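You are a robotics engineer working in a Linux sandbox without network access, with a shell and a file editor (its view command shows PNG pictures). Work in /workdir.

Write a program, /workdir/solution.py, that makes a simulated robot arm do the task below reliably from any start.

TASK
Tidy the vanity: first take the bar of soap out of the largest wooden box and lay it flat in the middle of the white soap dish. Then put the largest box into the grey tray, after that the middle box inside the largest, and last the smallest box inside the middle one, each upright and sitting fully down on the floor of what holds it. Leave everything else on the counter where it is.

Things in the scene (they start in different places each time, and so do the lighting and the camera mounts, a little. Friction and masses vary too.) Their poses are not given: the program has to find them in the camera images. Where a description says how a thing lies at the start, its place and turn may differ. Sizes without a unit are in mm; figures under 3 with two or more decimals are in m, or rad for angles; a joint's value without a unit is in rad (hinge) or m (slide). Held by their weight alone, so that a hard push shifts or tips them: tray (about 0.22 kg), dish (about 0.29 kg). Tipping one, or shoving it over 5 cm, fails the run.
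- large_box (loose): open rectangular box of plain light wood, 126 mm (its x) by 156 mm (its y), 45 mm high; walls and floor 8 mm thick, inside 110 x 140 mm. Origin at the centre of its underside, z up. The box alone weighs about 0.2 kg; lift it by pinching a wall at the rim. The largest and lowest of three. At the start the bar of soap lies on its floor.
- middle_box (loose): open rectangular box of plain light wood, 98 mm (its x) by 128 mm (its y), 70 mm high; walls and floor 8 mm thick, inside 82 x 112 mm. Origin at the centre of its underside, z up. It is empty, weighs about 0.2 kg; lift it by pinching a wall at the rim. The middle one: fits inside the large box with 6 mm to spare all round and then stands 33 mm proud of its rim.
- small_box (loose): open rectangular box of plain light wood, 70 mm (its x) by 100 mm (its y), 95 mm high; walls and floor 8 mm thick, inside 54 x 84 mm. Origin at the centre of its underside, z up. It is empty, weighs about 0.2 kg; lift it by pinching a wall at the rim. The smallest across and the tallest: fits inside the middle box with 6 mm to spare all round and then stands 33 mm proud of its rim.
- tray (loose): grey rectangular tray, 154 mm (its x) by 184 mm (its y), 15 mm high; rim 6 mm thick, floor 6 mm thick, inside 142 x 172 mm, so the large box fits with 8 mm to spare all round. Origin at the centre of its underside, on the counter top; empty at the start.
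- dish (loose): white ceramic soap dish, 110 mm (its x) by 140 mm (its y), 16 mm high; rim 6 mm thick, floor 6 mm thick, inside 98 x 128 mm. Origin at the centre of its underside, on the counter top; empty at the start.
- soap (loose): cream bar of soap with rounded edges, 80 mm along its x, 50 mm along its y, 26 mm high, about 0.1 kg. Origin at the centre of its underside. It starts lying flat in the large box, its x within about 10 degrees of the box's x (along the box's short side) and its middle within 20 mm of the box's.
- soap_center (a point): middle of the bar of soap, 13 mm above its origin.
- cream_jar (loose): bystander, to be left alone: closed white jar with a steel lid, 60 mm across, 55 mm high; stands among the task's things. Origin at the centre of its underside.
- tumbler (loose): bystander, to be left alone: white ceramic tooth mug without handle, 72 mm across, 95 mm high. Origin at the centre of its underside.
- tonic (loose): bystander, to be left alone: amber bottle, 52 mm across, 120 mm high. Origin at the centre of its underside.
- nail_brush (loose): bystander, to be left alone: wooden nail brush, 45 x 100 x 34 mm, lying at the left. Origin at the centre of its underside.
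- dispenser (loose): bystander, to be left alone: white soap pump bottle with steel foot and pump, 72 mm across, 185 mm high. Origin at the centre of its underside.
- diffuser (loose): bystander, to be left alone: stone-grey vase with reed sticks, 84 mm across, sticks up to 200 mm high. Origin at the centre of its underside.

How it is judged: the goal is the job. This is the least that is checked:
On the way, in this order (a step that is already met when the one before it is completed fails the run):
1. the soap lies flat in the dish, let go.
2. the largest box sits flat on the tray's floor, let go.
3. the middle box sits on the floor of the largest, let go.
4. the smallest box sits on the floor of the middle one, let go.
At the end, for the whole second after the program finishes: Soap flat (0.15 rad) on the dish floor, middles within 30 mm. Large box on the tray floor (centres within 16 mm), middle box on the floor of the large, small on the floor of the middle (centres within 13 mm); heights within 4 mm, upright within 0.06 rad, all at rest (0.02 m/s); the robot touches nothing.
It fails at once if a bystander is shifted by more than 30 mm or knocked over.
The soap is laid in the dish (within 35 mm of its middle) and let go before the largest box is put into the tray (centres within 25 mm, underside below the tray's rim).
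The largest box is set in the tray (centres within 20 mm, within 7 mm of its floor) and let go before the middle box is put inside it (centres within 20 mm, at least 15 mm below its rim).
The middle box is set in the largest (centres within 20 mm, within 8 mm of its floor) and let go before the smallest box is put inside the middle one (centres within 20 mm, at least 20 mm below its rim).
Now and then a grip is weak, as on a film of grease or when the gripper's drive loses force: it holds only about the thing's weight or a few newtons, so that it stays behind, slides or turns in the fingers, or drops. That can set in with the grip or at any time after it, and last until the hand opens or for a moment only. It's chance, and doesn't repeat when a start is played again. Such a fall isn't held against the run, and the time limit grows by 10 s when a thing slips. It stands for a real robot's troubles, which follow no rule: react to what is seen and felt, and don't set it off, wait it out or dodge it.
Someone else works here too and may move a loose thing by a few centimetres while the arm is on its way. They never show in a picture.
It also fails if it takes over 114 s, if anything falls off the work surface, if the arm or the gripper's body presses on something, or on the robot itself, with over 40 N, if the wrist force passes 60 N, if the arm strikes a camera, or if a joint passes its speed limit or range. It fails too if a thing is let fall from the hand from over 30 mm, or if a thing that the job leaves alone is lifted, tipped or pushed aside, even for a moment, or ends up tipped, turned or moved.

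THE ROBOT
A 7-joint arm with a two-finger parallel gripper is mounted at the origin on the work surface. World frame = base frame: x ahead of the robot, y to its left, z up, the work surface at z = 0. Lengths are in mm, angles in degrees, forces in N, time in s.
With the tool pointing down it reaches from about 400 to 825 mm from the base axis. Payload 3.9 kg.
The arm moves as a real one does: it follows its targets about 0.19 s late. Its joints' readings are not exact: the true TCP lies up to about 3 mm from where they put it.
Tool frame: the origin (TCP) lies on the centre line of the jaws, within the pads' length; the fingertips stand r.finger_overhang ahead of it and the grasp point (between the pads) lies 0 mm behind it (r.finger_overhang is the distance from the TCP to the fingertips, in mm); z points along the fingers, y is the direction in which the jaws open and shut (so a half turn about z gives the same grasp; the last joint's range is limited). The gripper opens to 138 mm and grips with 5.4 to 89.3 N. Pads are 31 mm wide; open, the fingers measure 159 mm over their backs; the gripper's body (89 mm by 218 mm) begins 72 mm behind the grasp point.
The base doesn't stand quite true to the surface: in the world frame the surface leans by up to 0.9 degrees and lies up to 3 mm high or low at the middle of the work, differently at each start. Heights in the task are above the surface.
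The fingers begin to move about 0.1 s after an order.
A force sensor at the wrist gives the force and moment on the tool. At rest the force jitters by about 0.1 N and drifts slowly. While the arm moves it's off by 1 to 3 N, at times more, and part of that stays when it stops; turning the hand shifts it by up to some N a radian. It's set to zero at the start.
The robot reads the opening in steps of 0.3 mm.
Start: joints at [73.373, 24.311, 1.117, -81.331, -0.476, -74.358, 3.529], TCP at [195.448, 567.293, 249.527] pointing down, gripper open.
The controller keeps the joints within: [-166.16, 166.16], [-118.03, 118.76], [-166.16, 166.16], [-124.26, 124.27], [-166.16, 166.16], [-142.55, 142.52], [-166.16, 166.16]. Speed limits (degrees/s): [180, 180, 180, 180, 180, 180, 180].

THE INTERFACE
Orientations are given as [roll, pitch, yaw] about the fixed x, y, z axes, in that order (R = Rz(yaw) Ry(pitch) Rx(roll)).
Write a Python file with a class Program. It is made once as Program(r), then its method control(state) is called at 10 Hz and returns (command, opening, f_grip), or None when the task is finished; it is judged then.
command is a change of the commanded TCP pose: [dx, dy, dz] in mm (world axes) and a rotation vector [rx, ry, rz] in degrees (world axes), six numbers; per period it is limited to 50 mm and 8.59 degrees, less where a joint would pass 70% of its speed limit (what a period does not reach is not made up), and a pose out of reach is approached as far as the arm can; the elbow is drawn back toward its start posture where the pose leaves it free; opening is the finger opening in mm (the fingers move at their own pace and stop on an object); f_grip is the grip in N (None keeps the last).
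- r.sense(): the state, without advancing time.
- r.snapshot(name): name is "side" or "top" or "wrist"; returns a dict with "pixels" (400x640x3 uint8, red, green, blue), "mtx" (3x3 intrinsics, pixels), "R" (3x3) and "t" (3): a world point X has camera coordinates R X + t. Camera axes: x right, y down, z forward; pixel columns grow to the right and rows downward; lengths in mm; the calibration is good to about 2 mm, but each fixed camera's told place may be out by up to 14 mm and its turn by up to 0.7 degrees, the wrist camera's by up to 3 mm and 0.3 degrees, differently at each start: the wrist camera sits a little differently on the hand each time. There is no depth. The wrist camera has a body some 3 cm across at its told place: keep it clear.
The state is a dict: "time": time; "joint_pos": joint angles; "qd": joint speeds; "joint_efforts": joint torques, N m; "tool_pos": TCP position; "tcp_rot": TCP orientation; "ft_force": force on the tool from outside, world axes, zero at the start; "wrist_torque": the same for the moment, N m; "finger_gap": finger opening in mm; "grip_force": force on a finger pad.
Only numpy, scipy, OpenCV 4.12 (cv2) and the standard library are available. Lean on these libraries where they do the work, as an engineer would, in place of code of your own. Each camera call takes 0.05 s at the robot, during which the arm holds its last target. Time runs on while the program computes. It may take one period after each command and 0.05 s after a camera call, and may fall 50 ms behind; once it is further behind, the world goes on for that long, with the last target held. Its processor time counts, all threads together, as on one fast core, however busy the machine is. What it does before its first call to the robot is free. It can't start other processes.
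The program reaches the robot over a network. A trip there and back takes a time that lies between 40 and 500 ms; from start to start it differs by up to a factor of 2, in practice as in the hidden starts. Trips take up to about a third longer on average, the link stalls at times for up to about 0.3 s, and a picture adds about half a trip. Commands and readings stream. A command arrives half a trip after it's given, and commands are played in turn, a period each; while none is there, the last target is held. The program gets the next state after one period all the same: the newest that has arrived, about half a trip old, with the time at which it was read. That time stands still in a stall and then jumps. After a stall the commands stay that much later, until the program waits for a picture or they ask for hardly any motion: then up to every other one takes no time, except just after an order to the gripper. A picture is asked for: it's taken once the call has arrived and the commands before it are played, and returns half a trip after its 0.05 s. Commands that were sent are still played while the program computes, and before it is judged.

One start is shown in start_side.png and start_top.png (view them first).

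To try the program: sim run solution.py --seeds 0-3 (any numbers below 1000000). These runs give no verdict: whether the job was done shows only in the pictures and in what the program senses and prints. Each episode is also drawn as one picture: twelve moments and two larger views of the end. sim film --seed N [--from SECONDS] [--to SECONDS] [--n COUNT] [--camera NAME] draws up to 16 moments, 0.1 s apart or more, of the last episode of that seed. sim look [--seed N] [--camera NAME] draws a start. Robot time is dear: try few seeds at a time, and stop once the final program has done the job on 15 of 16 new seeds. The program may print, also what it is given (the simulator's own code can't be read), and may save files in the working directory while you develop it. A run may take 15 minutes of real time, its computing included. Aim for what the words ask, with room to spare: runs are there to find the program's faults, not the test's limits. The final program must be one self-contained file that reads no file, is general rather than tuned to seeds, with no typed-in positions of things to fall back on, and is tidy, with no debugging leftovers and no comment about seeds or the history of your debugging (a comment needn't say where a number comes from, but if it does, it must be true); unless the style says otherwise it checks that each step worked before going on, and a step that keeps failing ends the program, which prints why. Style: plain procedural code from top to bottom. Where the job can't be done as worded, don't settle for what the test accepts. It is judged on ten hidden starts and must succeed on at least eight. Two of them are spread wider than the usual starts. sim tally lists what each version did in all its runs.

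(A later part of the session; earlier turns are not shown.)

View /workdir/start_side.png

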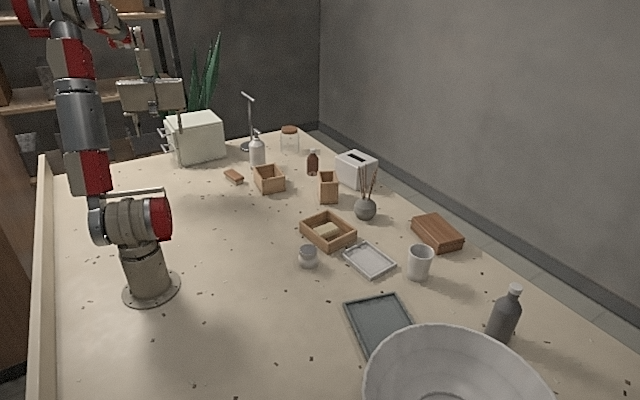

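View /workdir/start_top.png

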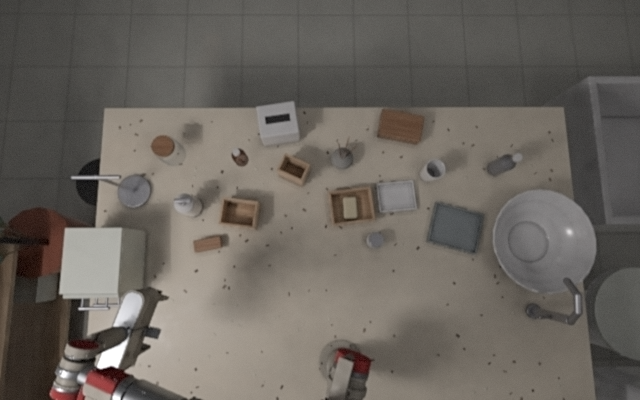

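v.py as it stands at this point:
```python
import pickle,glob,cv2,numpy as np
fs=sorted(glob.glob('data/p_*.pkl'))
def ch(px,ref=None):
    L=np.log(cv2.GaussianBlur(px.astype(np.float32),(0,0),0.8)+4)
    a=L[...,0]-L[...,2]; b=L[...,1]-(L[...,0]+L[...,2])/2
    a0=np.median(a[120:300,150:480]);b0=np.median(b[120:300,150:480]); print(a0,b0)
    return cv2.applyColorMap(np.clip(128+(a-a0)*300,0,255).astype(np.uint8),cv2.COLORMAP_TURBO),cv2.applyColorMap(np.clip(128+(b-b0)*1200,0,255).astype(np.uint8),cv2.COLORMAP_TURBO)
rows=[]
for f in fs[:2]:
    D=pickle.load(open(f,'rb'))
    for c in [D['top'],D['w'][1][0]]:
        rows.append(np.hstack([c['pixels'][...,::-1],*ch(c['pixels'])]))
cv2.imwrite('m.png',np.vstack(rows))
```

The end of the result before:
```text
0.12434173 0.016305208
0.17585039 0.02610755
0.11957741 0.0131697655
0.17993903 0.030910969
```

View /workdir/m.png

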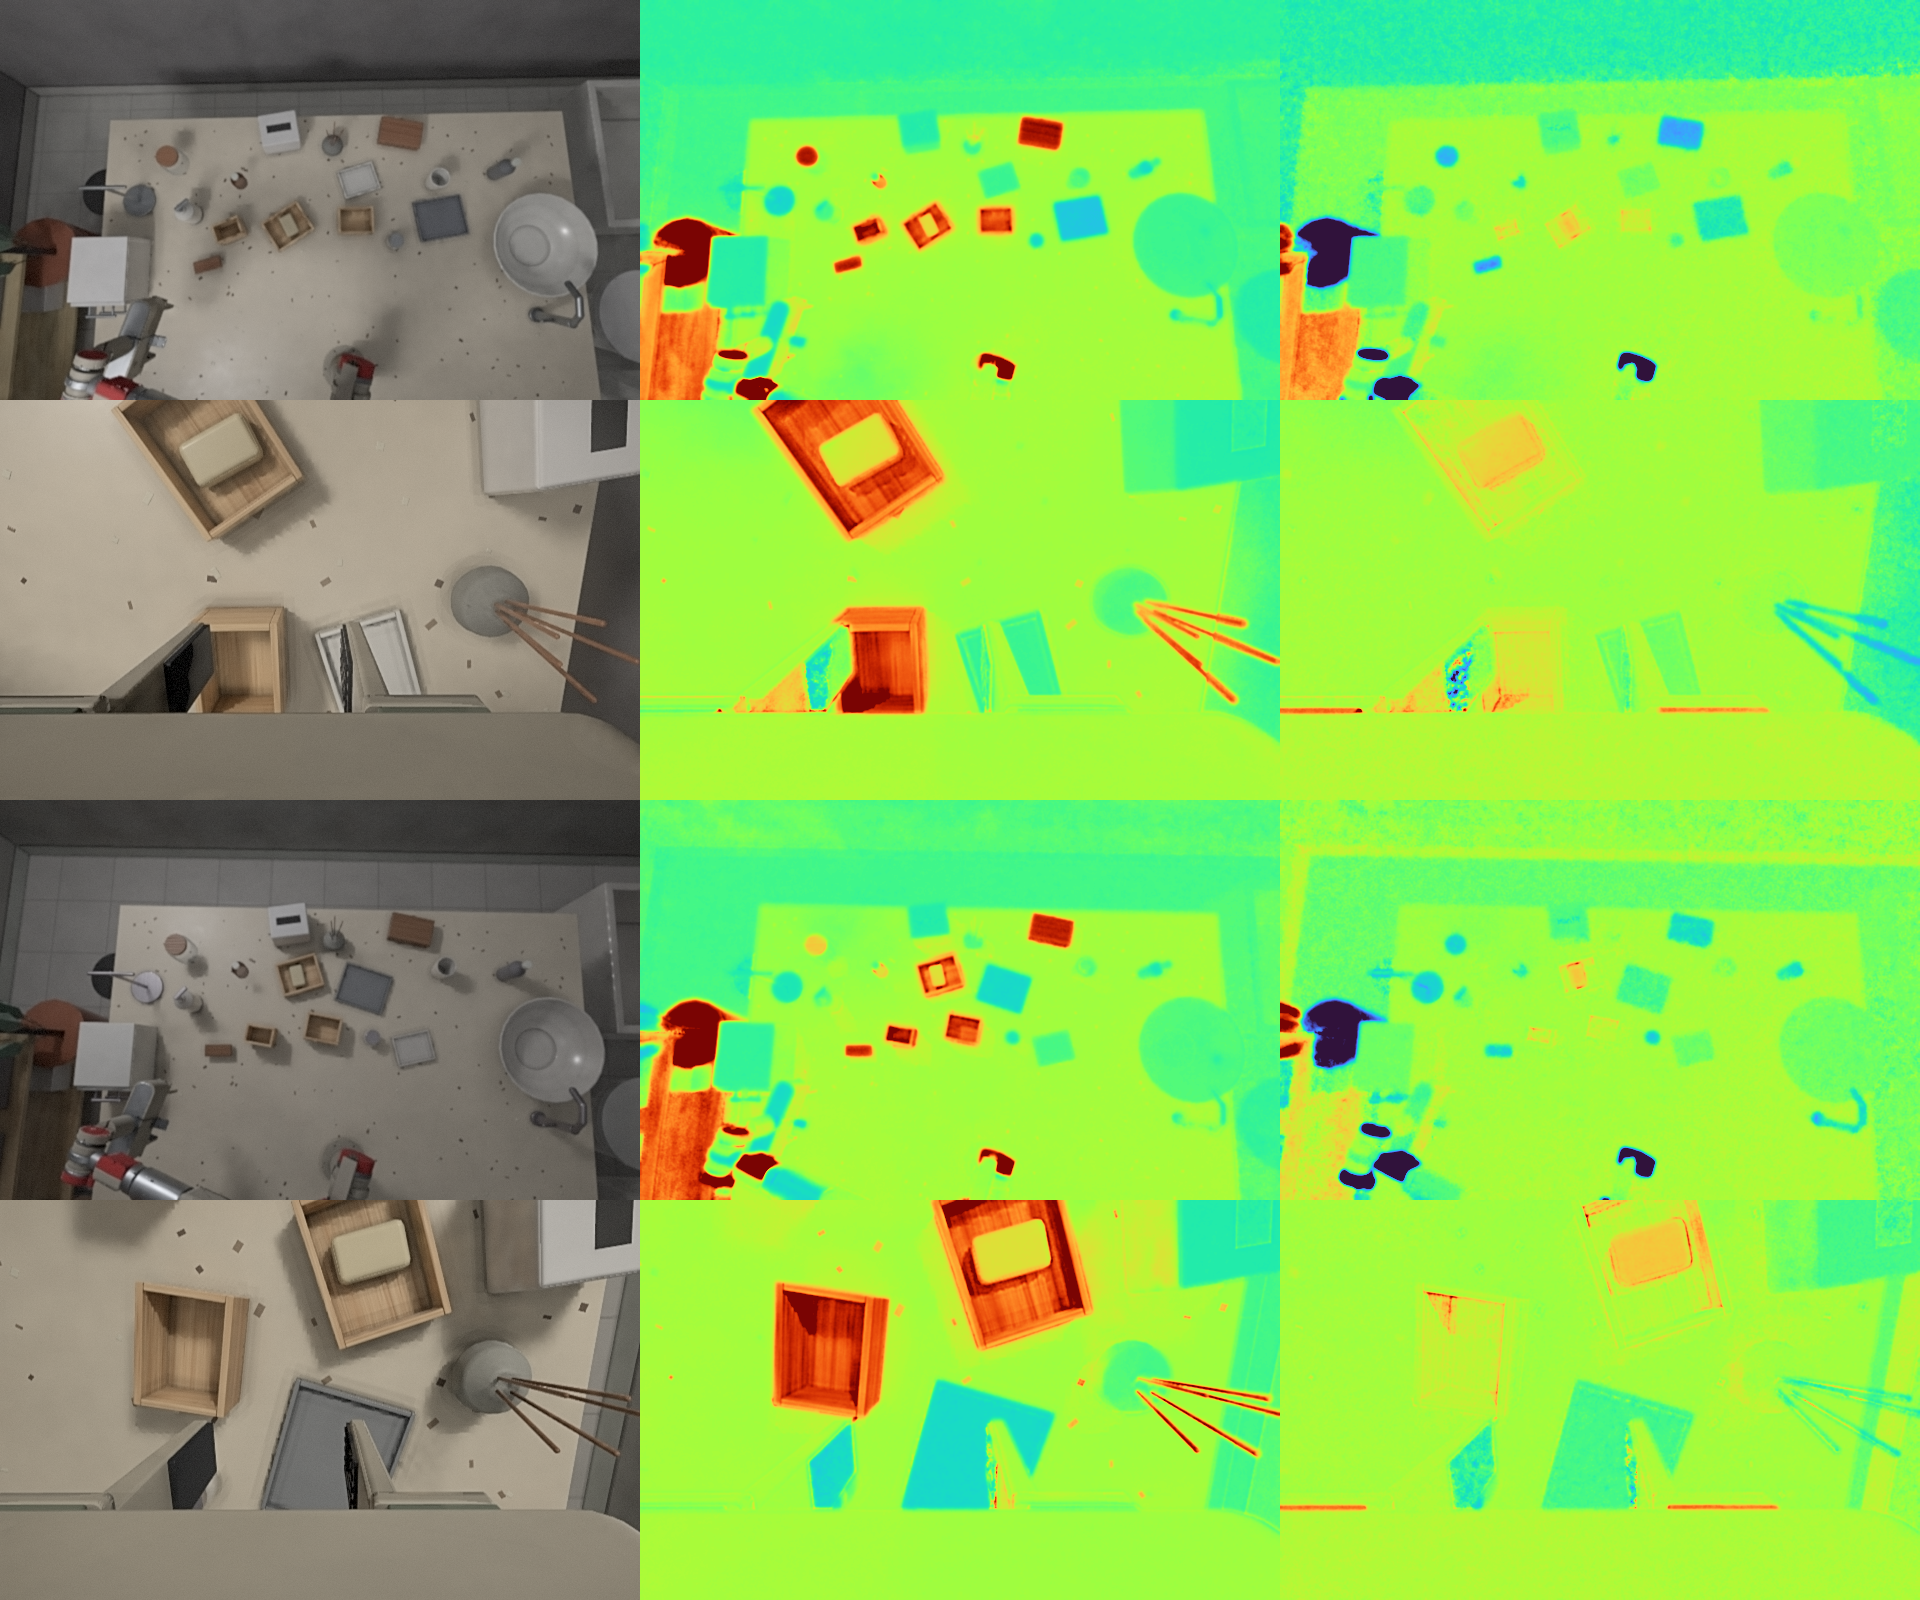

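```bash
cd /workdir; for s in $(seq 7 30); do f=$(sim look --seed $s --camera top | cut -d' ' -f2); mv $f data/top_$s.png; done; for s in 1 2 3 4 5 6; do cp pics/look_$s.png data/top_$s.png; done
cat > v.py <<'E'
import cv2,numpy as np
ims=[cv2.resize(cv2.imread(f'data/top_{s}.png')[95:300,150:530],None,fx=1.3,fy=1.3,interpolation=cv2.INTER_CUBIC) for s in range(7,31)]
cv2.imwrite('m.png',np.vstack([np.hstack(ims[i:i+4]) for i in range(0,24,4)]))
import pickle,glob
from scipy.optimize import least_squares
D=pickle.load(open(sorted(glob.glob('data/p_*.pkl'))[0],'rb'))
for p,y,st in D['log'][:45]: print(round(st['time'],2),p.round(1),st['tool_pos'].round(1),round(y,1),st['tcp_rot'].round(1),st['ft_force'].round(1),st['qd'].round(0))
E
python3 v.py
```

View /workdir/m.png

```text
0.0 [197.9 565.5 249.6] [187.5 569.5 249. ] 71.6 [-1.796e+02  1.000e-01  7.150e+01] [0. 0. 0.] [-0. -0. -0.  0. -1.  0. -0.]
0.77 [205.3 560.1 249.8] [187.9 569.4 249.1] 72.0 [-1.796e+02  1.000e-01  7.140e+01] [ 0.9  0.  -0.2] [ 0. -0.  0.  0.  0.  0.  0.]
0.89 [217.4 551.2 250.2] [187.9 569.5 249.1] 72.6 [-1.796e+02  1.000e-01  7.140e+01] [ 0.7  0.  -0.2] [-0. -0. -0.  0. -0. -0.  0.]
0.98 [233.9 539.1 250.6] [187.8 569.5 249.1] 73.5 [-1.796e+02  1.000e-01  7.140e+01] [ 0.4  0.3 -0.1] [-0. -0. -0.  0. -0. -0. -0.]
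1.09 [254.3 524.2 251.2] [188.  569.4 249.1] 74.5 [-1.796e+02  1.000e-01  7.150e+01] [-0.1  0.5 -0.2] [-1. -0.  0. -0.  0.  0. -2.]
1.14 [278.  506.7 251.9] [188.8 569.2 249.5] 75.7 [-1.796e+02  1.000e-01  7.160e+01] [-0.5  0.4 -0.7] [-3. -1. -0.  0.  0.  0. -5.]
1.3 [304.5 487.3 252.7] [201.8 565.5 252.8] 77.0 [-179.7   -0.5   71.9] [-0.3  0.4  2.3] [ -9.  -4.  -3.  -4.  -1.   7. -14.]
1.42 [333.  466.5 253.5] [215.3 556.4 252.5] 78.5 [-179.9   -0.5   72.2] [ 1.  -0.  -0.4] [-11.  -3.  -2.  -7.   0.  -1. -19.]
1.48 [362.7 444.7 254.3] [223.8 549.4 252.3] 80.0 [-180.    -0.3   72.6] [0.3 0.7 0.5] [-15.  -4.  -3.  -6.  -0.   2. -25.]
1.57 [392.8 422.6 255.2] [238.4 539.6 252.9] 81.5 [179.9  -0.4  73.3] [-0.2  1.2 -0.6] [-19.  -5.  -3.  -6.  -0.   2. -32.]
1.72 [422.5 400.8 256. ] [270.7 516.7 254. ] 83.0 [179.8  -0.4  74.9] [-0.8 -0.2 -0.5] [-25.  -4.  -4.  -5.   2.   1. -41.]
1.8 [450.9 380.  256.9] [291.7 501.7 254.7] 84.5 [179.8  -0.4  75.9] [-1.   1.7  1.7] [-28.  -3.  -4.  -4.   1.   1. -46.]
1.92 [477.4 360.5 257.6] [323.7 478.6 255.7] 85.8 [179.7  -0.4  77.5] [0.8 0.3 1.5] [-32.  -1.  -4.  -1.   1.   0. -50.]
2.01 [501.2 343.1 258.3] [350.3 459.3 256. ] 87.0 [179.7  -0.4  78.8] [ 0.9  0.2 -0.6] [-34.   0.  -4.  -0.   2.   1. -52.]
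2.12 [521.6 328.2 258.9] [380.5 432.9 256.5] 88.0 [179.7  -0.2  80.4] [ 0.   0.9 -1.6] [-35.   1.  -3.   4.   1.  -8. -53.]
2.19 [538.  316.1 259.4] [400.7 414.2 258.4] 88.9 [1.799e+02 1.000e-01 8.150e+01] [ 1.8  1.3 -1.1] [-35.   4.  -2.   8.   1.  -1. -51.]
2.3 [550.1 307.2 259.7] [432.3 391.7 259.8] 89.5 [ 1.798e+02 -1.000e-01  8.310e+01] [2.7 0.6 0.6] [-33.   7.  -1.  12.   1.  -5. -48.]
2.38 [557.5 301.8 259.9] [452.8 376.4 260.6] 89.9 [179.7  -0.   84.1] [1.2 0.6 1.4] [-32.   8.  -0.  14.   0.  -5. -45.]
2.48 [560. 300. 260.] [478.6 357.  261.4] 90.0 [179.7  -0.   85.4] [ 1.2 -0.1 -0.7] [-29.   9.   0.  15.  -0.  -6. -40.]
2.62 [560. 300. 260.] [511.3 330.9 262.5] 90.0 [179.7   0.   86.6] [2.3 0.6 2.1] [-26.   9.  -0.  15.   0.  -6. -32.]
2.69 [560. 300. 260.] [526.6 317.7 262.9] 90.0 [179.7   0.   87. ] [ 1.4 -0.8  1.1] [-25.   8.   2.  14.   0.  -5. -26.]
2.79 [560. 300. 260.] [543.3 302.9 263.4] 90.0 [1.796e+02 1.000e-01 8.730e+01] [ 1.5 -1.1  1.6] [-16.   6.   2.  11.  -0.  -5. -19.]
2.92 [560. 300. 260.] [554.  297.6 263.2] 90.0 [ 1.797e+02 -1.000e-01  8.830e+01] [ 0.6 -0.3 -0.2] [ -7.   5.   4.   7.   0.  -3. -10.]
3.02 [560. 300. 260.] [558.3 296.5 262.2] 90.0 [ 1.798e+02 -1.000e-01  8.880e+01] [ 1.4 -0.5 -0.1] [-3.  3.  3.  4. -1. -1. -4.]
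3.12 [560. 300. 260.] [559.4 298.  261.3] 90.0 [ 1.799e+02 -1.000e-01  8.920e+01] [1.3 0.1 0.1] [-1.  2.  2.  2. -0. -1. -1.]
3.17 [560. 300. 260.] [559.4 298.9 260.9] 90.0 [ 1.80e+02 -1.00e-01  8.93e+01] [ 1.2  0.  -0.1] [ 0.  1.  2.  1. -1. -0. -0.]
3.27 [560. 300. 260.] [559.3 300.3 260.4] 90.0 [180.   -0.   89.5] [ 1.1  0.2 -0.3] [ 1.  0.  1.  0. -1. -0.  0.]
3.34 [561.  294.1 260. ] [558.8 301.5 260.2] 90.0 [180.   -0.   89.7] [ 0.5  0.  -0.3] [ 1.  0.  1.  0. -1.  0. -0.]
3.97 [563.8 277.1 260. ] [560.3 300.2 259.9] 90.0 [-180.     0.    89.5] [ 1.   0.4 -0.3] [-0.  0.  0. -0. -0.  0.  0.]
4.07 [568.2 250.5 260. ] [560.2 300.3 259.9] 90.0 [-180.    -0.    89.5] [ 0.9  0.8 -0.2] [ 0. -0.  0.  0.  0. -0.  0.]
4.17 [573.8 217.1 260. ] [560.3 300.2 259.8] 90.0 [-180.     0.    89.5] [ 0.7  0.5 -0.4] [-0. -0.  0. -0. -0.  0.  0.]
4.26 [580. 180. 260.] [560.7 299.4 259.8] 90.0 [-180.    -0.    89.4] [ 0.7  0.4 -0.1] [-2.  0. -0. -0.  0.  0. -3.]
4.37 [586.2 142.9 260. ] [563.6 294.6 259.2] 90.0 [ 1.799e+02 -1.000e-01  8.960e+01] [1.2 1.  1.5] [ -8.  -2.  -0.  -6.   0.   9. -10.]
4.43 [591.8 109.5 260. ] [565.3 287.  258.3] 90.0 [ 1.799e+02 -1.000e-01  8.980e+01] [1.4 1.4 0.1] [-13.  -5.  -0. -11.   0.   1. -15.]
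4.56 [596.2  82.9 260. ] [568.4 262.1 258.9] 90.0 [1.80e+02 1.00e-01 8.97e+01] [2.  0.1 1.1] [-15.  -6.  -4.  -9.   2.   3. -19.]
4.66 [599.   65.9 260. ] [572.1 239.6 259.2] 90.0 [180.   -0.   89.8] [ 2.   1.  -0.3] [-22.  -7.  -4. -10.   2.   4. -27.]
4.77 [600.  60. 260.] [578.8 204.7 259.6] 90.0 [179.9   0.   89.7] [ 1.5 -0.3  0.1] [-28.  -6.  -6.  -9.   2.   3. -33.]
4.86 [600.  60. 260.] [584.5 171.9 259.8] 90.0 [1.799e+02 1.000e-01 8.970e+01] [1.6 1.1 0.2] [-30.  -4.  -6.  -6.   2.   2. -34.]
4.95 [600.  60. 260.] [590.  139.5 259.9] 90.0 [1.799e+02 1.000e-01 8.960e+01] [-0.5 -1.4 -0.5] [-30.  -2.  -5.  -3.   2.   1. -33.]
5.06 [600.  60. 260.] [595.8 102.9 259.9] 90.0 [1.799e+02 1.000e-01 8.920e+01] [-1.1  0.1 -0.1] [-30.  -0.  -3.  -1.   1.   0. -27.]
5.15 [600.  60. 260.] [599.2  74.4 260.2] 90.0 [179.8   0.3  88.5] [ 1.3 -2.1  0. ] [-18.  -1.  -7.   0.   1.  -3. -18.]
5.24 [600.  60. 260.] [599.1  56.7 260.7] 90.0 [-179.9    0.6   88.2] [ 1.7 -1.9 -0.7] [-10.   1.   1.   0.  -0.  -5. -10.]
5.35 [600.  60. 260.] [599.8  55.7 260.4] 90.0 [-179.9    0.2   88.7] [ 1.1 -2.3  0.8] [-2.  0.  8. -0.  0.  3. -4.]
5.47 [600.  60. 260.] [600.6  64.4 259.4] 90.0 [ 1.80e+02 -1.00e-01  8.98e+01] [ 0.9  0.7 -0.1] [ 5. -1.  2. -0. -1.  1. -1.]
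5.56 [600.  60. 260.] [599.8  68.5 259.7] 90.0 [180.   -0.2  90.2] [1.6 1.7 0.3] [-2. -0.  0. -0. -1.  0. -1.]
```

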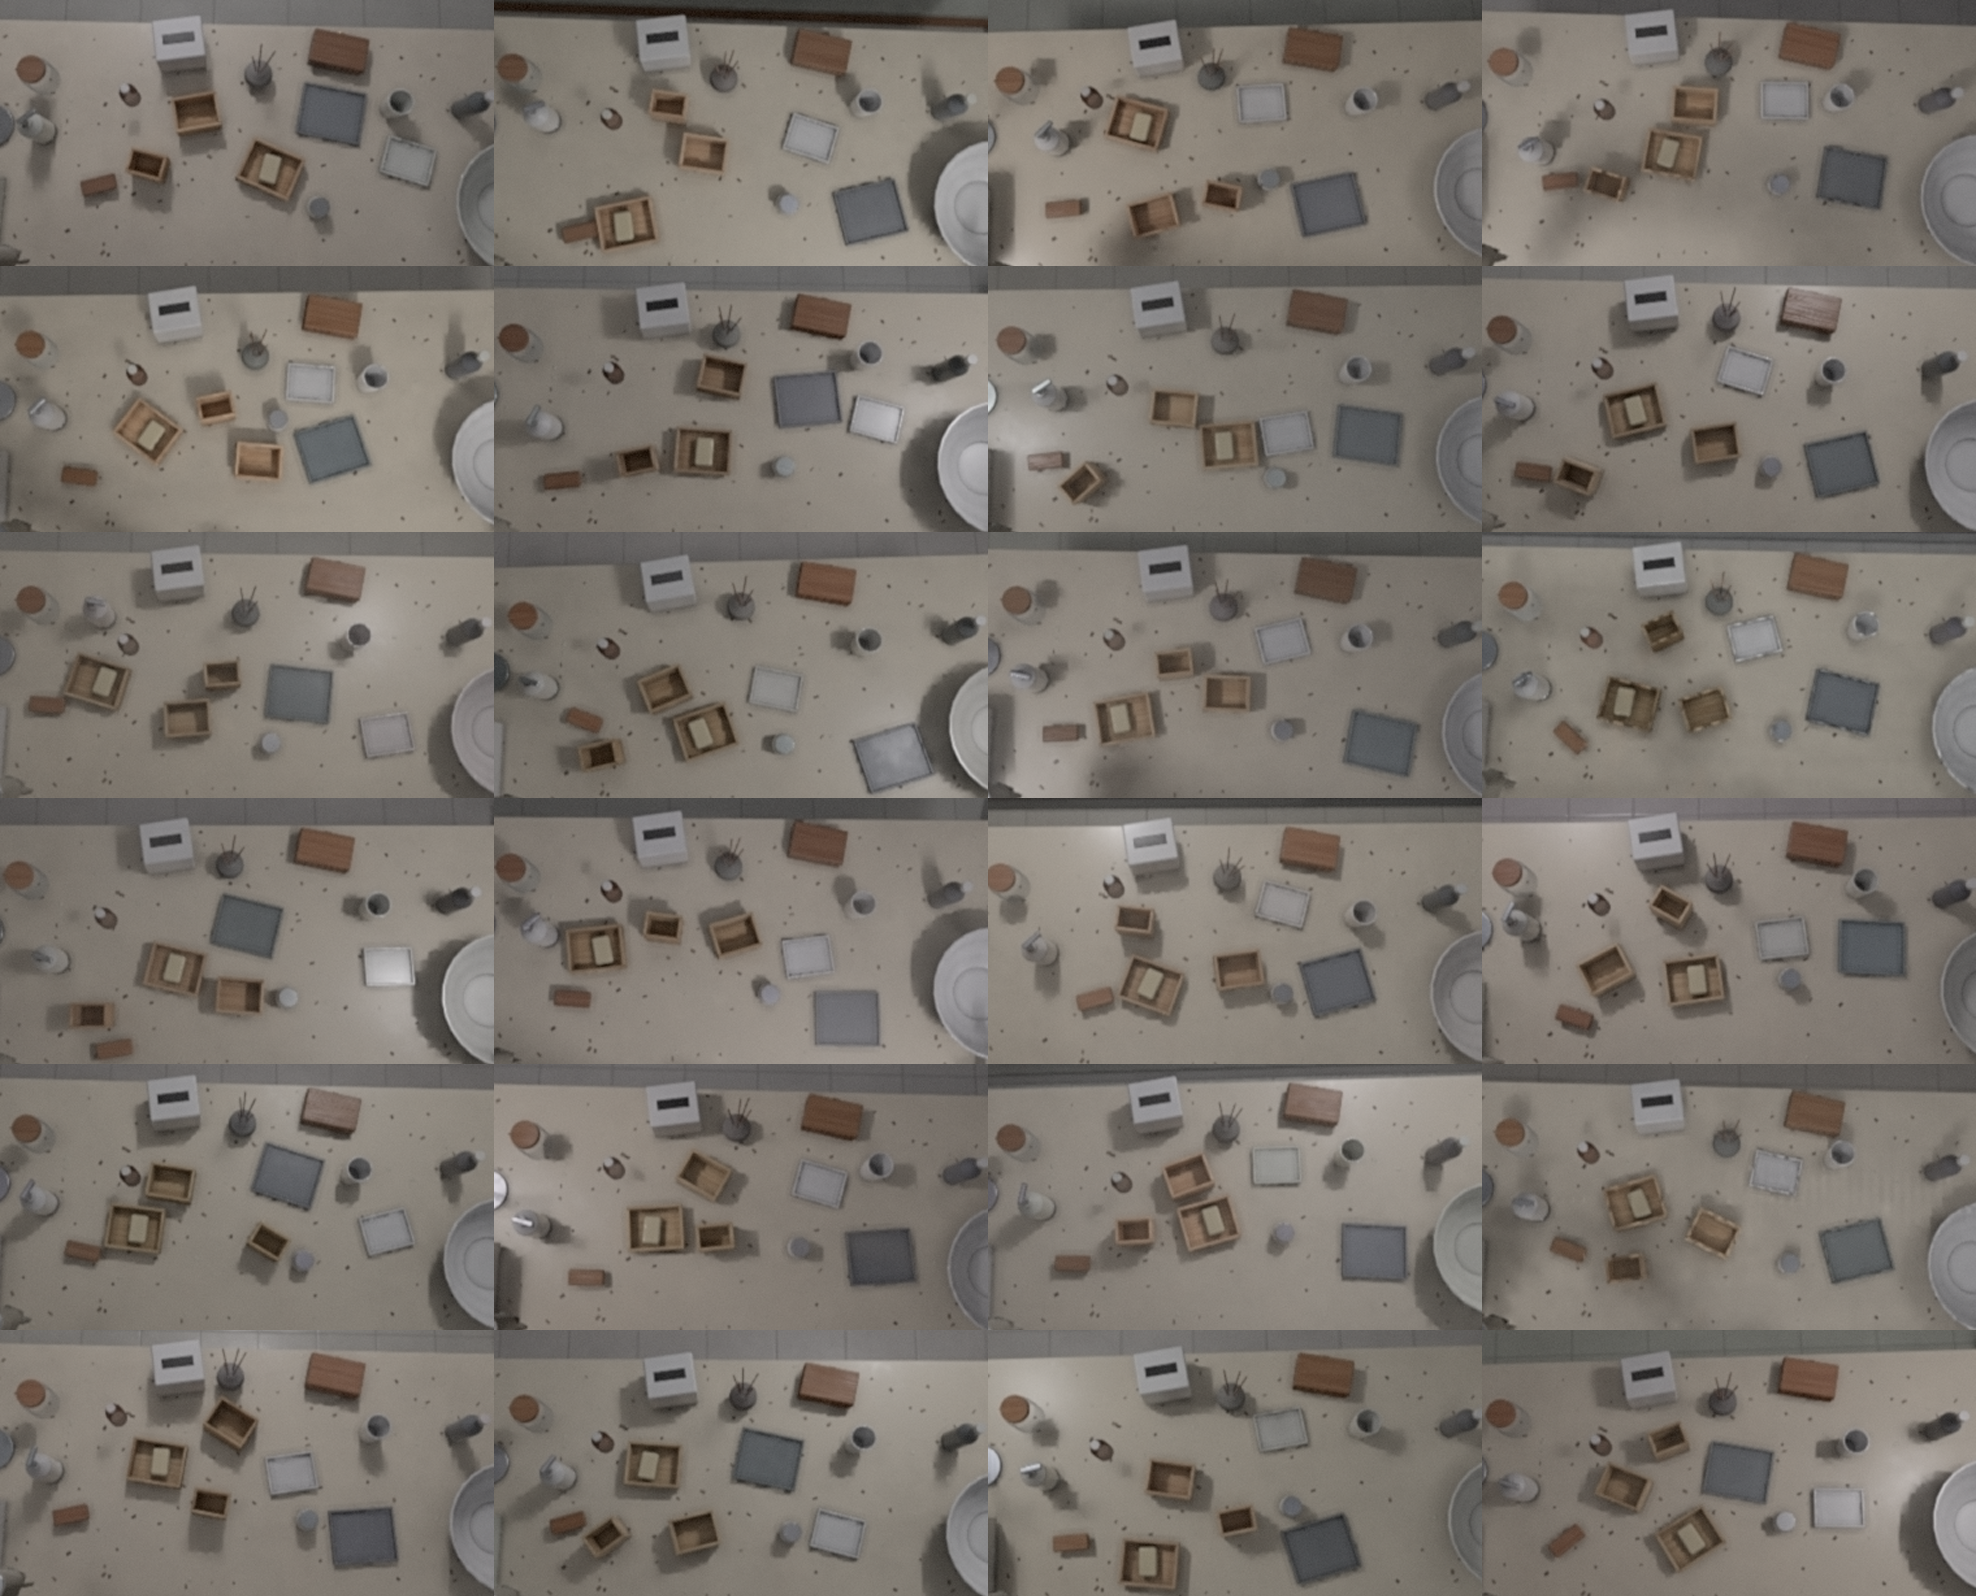

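```bash
cd /workdir; cat > vis.py <<'E'
import cv2
import numpy as np
from scipy import ndimage
from scipy.spatial.transform import Rotation

cv2.setNumThreads(1)

# name: (size x, size y, height, wall, floor)
SIZE = {
    "tray": (154, 184, 15, 6, 6),
    "dish": (110, 140, 16, 6, 6),
    "large": (126, 156, 45, 8, 8),
    "middle": (98, 128, 70, 8, 8),
    "small": (70, 100, 95, 8, 8),
    "soap": (80, 50, 26, 0, 0),
}
BOXES = ("large", "middle", "small")
REACH = (330, 850)          # radii between which the middle of a task thing can lie


# ---------------------------------------------------------------- geometry

def pose(xyz=(0, 0, 0), roll=0.0, pitch=0.0, yaw=0.0):
    T = np.eye(4)
    T[:3, :3] = Rotation.from_euler("xyz", [roll, pitch, yaw], degrees=True).as_matrix()
    T[:3, 3] = xyz
    return T


def shifted(T, offset):
    T = T.copy()
    T[:3, 3] += offset
    return T


def apply(T, points):
    return points @ T[:3, :3].T + T[:3, 3]


def yaw_of(T):
    return np.degrees(np.arctan2(T[1, 0], T[0, 0]))


def tilt_of(T):
    return np.degrees(np.arccos(np.clip(T[2, 2], -1, 1)))


def wrap(angle, period=360.0):
    return (angle + period / 2) % period - period / 2


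def corners(lo, hi):
    return np.array([(x, y, z) for x in (lo[0], hi[0]) for y in (lo[1], hi[1]) for z in (lo[2], hi[2])], float)


def bounds(name, grow=0.0):
    sx, sy, h = SIZE[name][:3]
    return np.array([-sx / 2, -sy / 2, 0]) - grow, np.array([sx / 2, sy / 2, h]) + grow


def outline(sx, sy, z, step, trim=0.0):
    """Points along a level rectangle and their outward normals; trim keeps them off the corners."""
    points, normals = [], []
    for nx, ny, half, length in ((1, 0, sx / 2, sy), (-1, 0, sx / 2, sy), (0, 1, sy / 2, sx), (0, -1, sy / 2, sx)):
        s = np.linspace(-length / 2 + trim, length / 2 - trim, max(2, int(length / step) + 1))
        points.append(np.c_[nx * half + ny * s, ny * half + nx * s, np.full(len(s), z)])
        normals.append(np.tile([nx, ny, 0.0], (len(s), 1)))
    return np.vstack(points), np.vstack(normals)


# ---------------------------------------------------------------- pictures

def develop(shot):
    """Add log brightness and two log colour ratios, which shadows hardly change, to a snapshot."""
    rgb = cv2.GaussianBlur(shot["pixels"].astype(np.float32), (0, 0), 0.7)
    red, green, blue = cv2.split(cv2.log(rgb + 4))
    view = {"light": (red + green + blue) / 3, "warm": red - blue, "lime": green - (red + blue) / 2,
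            "P": shot["mtx"] @ np.c_[shot["R"], shot["t"]], "eye": -shot["R"].T @ shot["t"],
            "open": np.ones(red.shape, np.float32)}
    view["pixels"] = shot["pixels"]  #DBG
    return view


def project(view, points):
    h = points @ view["P"][:, :3].T + view["P"][:, 3]
    return h[..., :2] / np.maximum(h[..., 2:], 1.0)


def unproject(view, pixels, z):
    rays = np.c_[pixels, np.ones(len(pixels))] @ np.linalg.inv(view["P"][:, :3]).T
    return view["eye"] + rays * ((z - view["eye"][2]) / rays[:, 2:])


def sample(image, pixels):
    """Bilinear samples at a 2-D array of pixel positions; zero outside the picture."""
    return cv2.remap(image, np.ascontiguousarray(pixels, np.float32), None, cv2.INTER_LINEAR)


def paint(image, view, points, value):
    hull = cv2.convexHull(np.clip(project(view, points), -5000, 5000).round().astype(np.int32))
    cv2.fillConvexPoly(image, hull, value)


def likeness(view, name):
    """How much each pixel looks like the thing's material, 0 to 1; colours are relative to the counter's."""
    warm, lime = view["warm"], view["lime"]
    if name in BOXES:
        return np.clip((warm - 0.06) / 0.12, 0, 1) * np.clip((lime + 0.055) / 0.03, 0, 1)
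    if name == "soap":
        return np.clip((lime - 0.12 * np.maximum(warm - 0.1, 0) - 0.012) / 0.025, 0, 1) * np.clip((0.3 - warm) / 0.1, 0, 1)
    return np.clip((-warm - 0.015) / (0.09 if name == "tray" else 0.05), 0, 1)


def search(view, name, places, yaws, band, step):
    """Best upright pose among places x yaws: the material just inside the silhouette, none just outside."""
    sx, sy, h = SIZE[name][:3]
    edge, normal = outline(sx, sy, 0, step, trim=6)
    rings = np.vstack([edge + side * band * normal + (0, 0, z) for side in (-1, 1) for z in (0, h)])
    like = likeness(view, name)
    both = cv2.merge([like, view["open"]])
    M = view["P"][:, :3]
    centres = (places @ M.T + view["P"][:, 3]).astype(np.float32)
    best = (-1.0, None)
    for yaw in yaws:
        offsets = (apply(pose(yaw=yaw), rings) @ M.T).astype(np.float32)
        u, v, w = (centres[:, None, k] + offsets[:, k] for k in range(3))
        seen = cv2.remap(both, u / w, v / w, cv2.INTER_LINEAR).reshape(len(places), 4, -1, 2)
        m, ok = seen[..., 0], seen[..., 1]
        step_down = np.minimum(m[:, 0], m[:, 1]) - np.minimum(m[:, 2], m[:, 3])
        score = ((step_down - 0.25) * ok[:, 0] * ok[:, 1] * ok[:, 2] * ok[:, 3]).mean(axis=1) / 0.75
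        k = score.argmax()
        if score[k] > best[0]:
            best = (score[k], pose(places[k], yaw=yaw))
    return best


def grid_about(centre, radius, step):
    s = np.arange(-round(radius / step), round(radius / step) + 1) * step
    x, y = np.meshgrid(s, s)
    return (np.c_[x.ravel(), y.ravel(), np.zeros(x.size)] + centre)[np.hypot(x, y).ravel() <= radius + step / 2]


def survey(view):
    """Rough poses of tray, dish and boxes from the top camera, and the footprints of everything else."""
    for key in ("warm", "lime"):
        coarse = cv2.resize(view[key], None, fx=1 / 8, fy=1 / 8, interpolation=cv2.INTER_NEAREST)
        counter = np.median(sample(view[key], project(view, grid_about((550, 0, 0), 330, 15))[None]))
        local = ndimage.median_filter(np.where(abs(coarse - counter) < 0.07, coarse, counter), 11)
        view[key] = view[key] - cv2.resize(local, view[key].shape[::-1])
    floor = grid_about((0, 0, 0), REACH[1], 10)
    floor = floor[(floor[:, 0] > 150) & (np.hypot(floor[:, 0], floor[:, 1]) > REACH[0])]
    poses, scores = {}, {}
    taken = np.zeros(view["warm"].shape, np.uint8)
    for name in ("tray", "dish") + BOXES:
        sx, sy, h = SIZE[name][:3]
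        like = likeness(view, name) * (taken == 0)
        scale = view["P"][2, :3] @ (550, 0, 0) + view["P"][2, 3]
        px = np.linalg.norm(np.diff(project(view, np.array([[550.0, 0, 0], [550, 1, 0]])), axis=0))
        near, far = (cv2.GaussianBlur(like, (0, 0), k * sx * px) for k in (0.3, 0.7))
        peak = sample(near - far, project(view, floor + (0, 0, h / 2))[None])[0]
        places = floor[np.argsort(-peak)[:350]]
        _, T = search(view, name, places, np.arange(-90, 90, 12), 9, 25)
        scores[name], poses[name] = search(view, name, grid_about(T[:3, 3], 9, 3), yaw_of(T) + np.arange(-10, 11, 2), 6, 12)
        paint(taken, view, apply(poses[name], corners(*bounds(name, 6))), 1)
    return poses, scores, taken
E
cat > t1.py <<'E'
from vis import *
import pickle,glob,time
D=pickle.load(open(sorted(glob.glob('data/p_*.pkl'))[0],'rb'))
ims=[];ims2=[]
for s in range(1,31):
    c=dict(D['top']); c['pixels']=cv2.imread(f'data/top_{s}.png')[...,::-1].copy()
    t=time.process_time(); v=develop(c); P,S,taken=survey(v); t=time.process_time()-t
    print(s,round(t,2),{k:round(float(x),2) for k,x in S.items()})
    im=c['pixels'][...,::-1].copy()
    for n,T in P.items():
        sx,sy,h=SIZE[n][:3]
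        q=project(v,apply(T,np.array([[-sx/2,-sy/2,h],[sx/2,-sy/2,h],[sx/2,sy/2,h],[-sx/2,sy/2,h]])))
        cv2.polylines(im,[(q*16).astype(np.int32)],True,dict(tray=(255,0,0),dish=(255,255,0),large=(0,0,255),middle=(0,255,0),small=(255,0,255))[n],1,8,4)
    ims.append(im[95:300,150:530])
    ims2.append(cv2.applyColorMap(np.clip(128+v['warm']*1200,0,255).astype(np.uint8),cv2.COLORMAP_TURBO)[95:300,150:530])
cv2.imwrite('m.png',np.vstack([np.hstack(ims[i:i+5]) for i in range(0,30,5)]))
cv2.imwrite('m2.png',np.vstack([np.hstack(ims2[i:i+5]) for i in range(0,30,5)]))
E
OMP_NUM_THREADS=1 python3 t1.py
```

View /workdir/m.png

View /workdir/m2.png

```text
1 0.14 {'tray': 0.68, 'dish': 0.88, 'large': 0.64, 'middle': 0.63, 'small': 0.74}
2 0.13 {'tray': 0.74, 'dish': 0.76, 'large': 0.75, 'middle': 0.84, 'small': 0.72}
3 0.12 {'tray': 0.68, 'dish': 0.77, 'large': 0.58, 'middle': 0.68, 'small': 0.62}
4 0.13 {'tray': 0.68, 'dish': 0.85, 'large': 0.79, 'middle': 0.82, 'small': 0.78}
5 0.13 {'tray': 0.7, 'dish': 0.8, 'large': 0.55, 'middle': 0.67, 'small': 0.53}
6 0.14 {'tray': 0.6, 'dish': 0.8, 'large': 0.55, 'middle': 0.54, 'small': 0.5}
7 0.18 {'tray': 0.7, 'dish': 0.85, 'large': 0.71, 'middle': 0.63, 'small': 0.79}
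8 0.18 {'tray': 0.65, 'dish': 0.81, 'large': 0.48, 'middle': 0.41, 'small': 0.45}
9 0.18 {'tray': 0.67, 'dish': 0.82, 'large': 0.64, 'middle': 0.7, 'small': 0.7}
10 0.18 {'tray': 0.61, 'dish': 0.82, 'large': 0.52, 'middle': 0.55, 'small': 0.61}
11 0.18 {'tray': 0.7, 'dish': 0.77, 'large': 0.67, 'middle': 0.54, 'small': 0.69}
12 0.18 {'tray': 0.65, 'dish': 0.6, 'large': 0.58, 'middle': 0.79, 'small': 0.61}
13 0.18 {'tray': 0.69, 'dish': 0.8, 'large': 0.6, 'middle': 0.57, 'small': 0.59}
14 0.18 {'tray': 0.71, 'dish': 0.66, 'large': 0.66, 'middle': 0.68, 'small': 0.4}
15 0.18 {'tray': 0.56, 'dish': 0.73, 'large': 0.53, 'middle': 0.41, 'small': 0.62}
16 0.18 {'tray': 0.51, 'dish': 0.81, 'large': 0.67, 'middle': 0.64, 'small': 0.75}
17 0.18 {'tray': 0.71, 'dish': 0.7, 'large': 0.55, 'middle': 0.48, 'small': 0.37}
18 0.18 {'tray': 0.71, 'dish': 0.7, 'large': 0.78, 'middle': 0.65, 'small': 0.83}
19 0.18 {'tray': 0.64, 'dish': 0.67, 'large': 0.53, 'middle': 0.68, 'small': 0.74}
20 0.18 {'tray': 0.45, 'dish': 0.75, 'large': 0.65, 'middle': 0.63, 'small': 0.64}
21 0.18 {'tray': 0.68, 'dish': 0.79, 'large': 0.49, 'middle': 0.6, 'small': 0.43}
22 0.18 {'tray': 0.53, 'dish': 0.8, 'large': 0.48, 'middle': 0.68, 'small': 0.6}
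23 0.18 {'tray': 0.63, 'dish': 0.82, 'large': 0.57, 'middle': 0.65, 'small': 0.78}
24 0.18 {'tray': 0.6, 'dish': 0.75, 'large': 0.66, 'middle': 0.65, 'small': 0.57}
25 0.18 {'tray': 0.68, 'dish': 0.57, 'large': 0.46, 'middle': 0.56, 'small': 0.52}
26 0.18 {'tray': 0.56, 'dish': 0.79, 'large': 0.56, 'middle': 0.47, 'small': 0.64}
27 0.18 {'tray': 0.65, 'dish': 0.72, 'large': 0.8, 'middle': 0.82, 'small': 0.73}
28 0.18 {'tray': 0.71, 'dish': 0.8, 'large': 0.63, 'middle': 0.58, 'small': 0.55}
29 0.18 {'tray': 0.7, 'dish': 0.84, 'large': 0.59, 'middle': 0.68, 'small': 0.49}
30 0.18 {'tray': 0.67, 'dish': 0.59, 'large': 0.65, 'middle': 0.6, 'small': 0.65}
```

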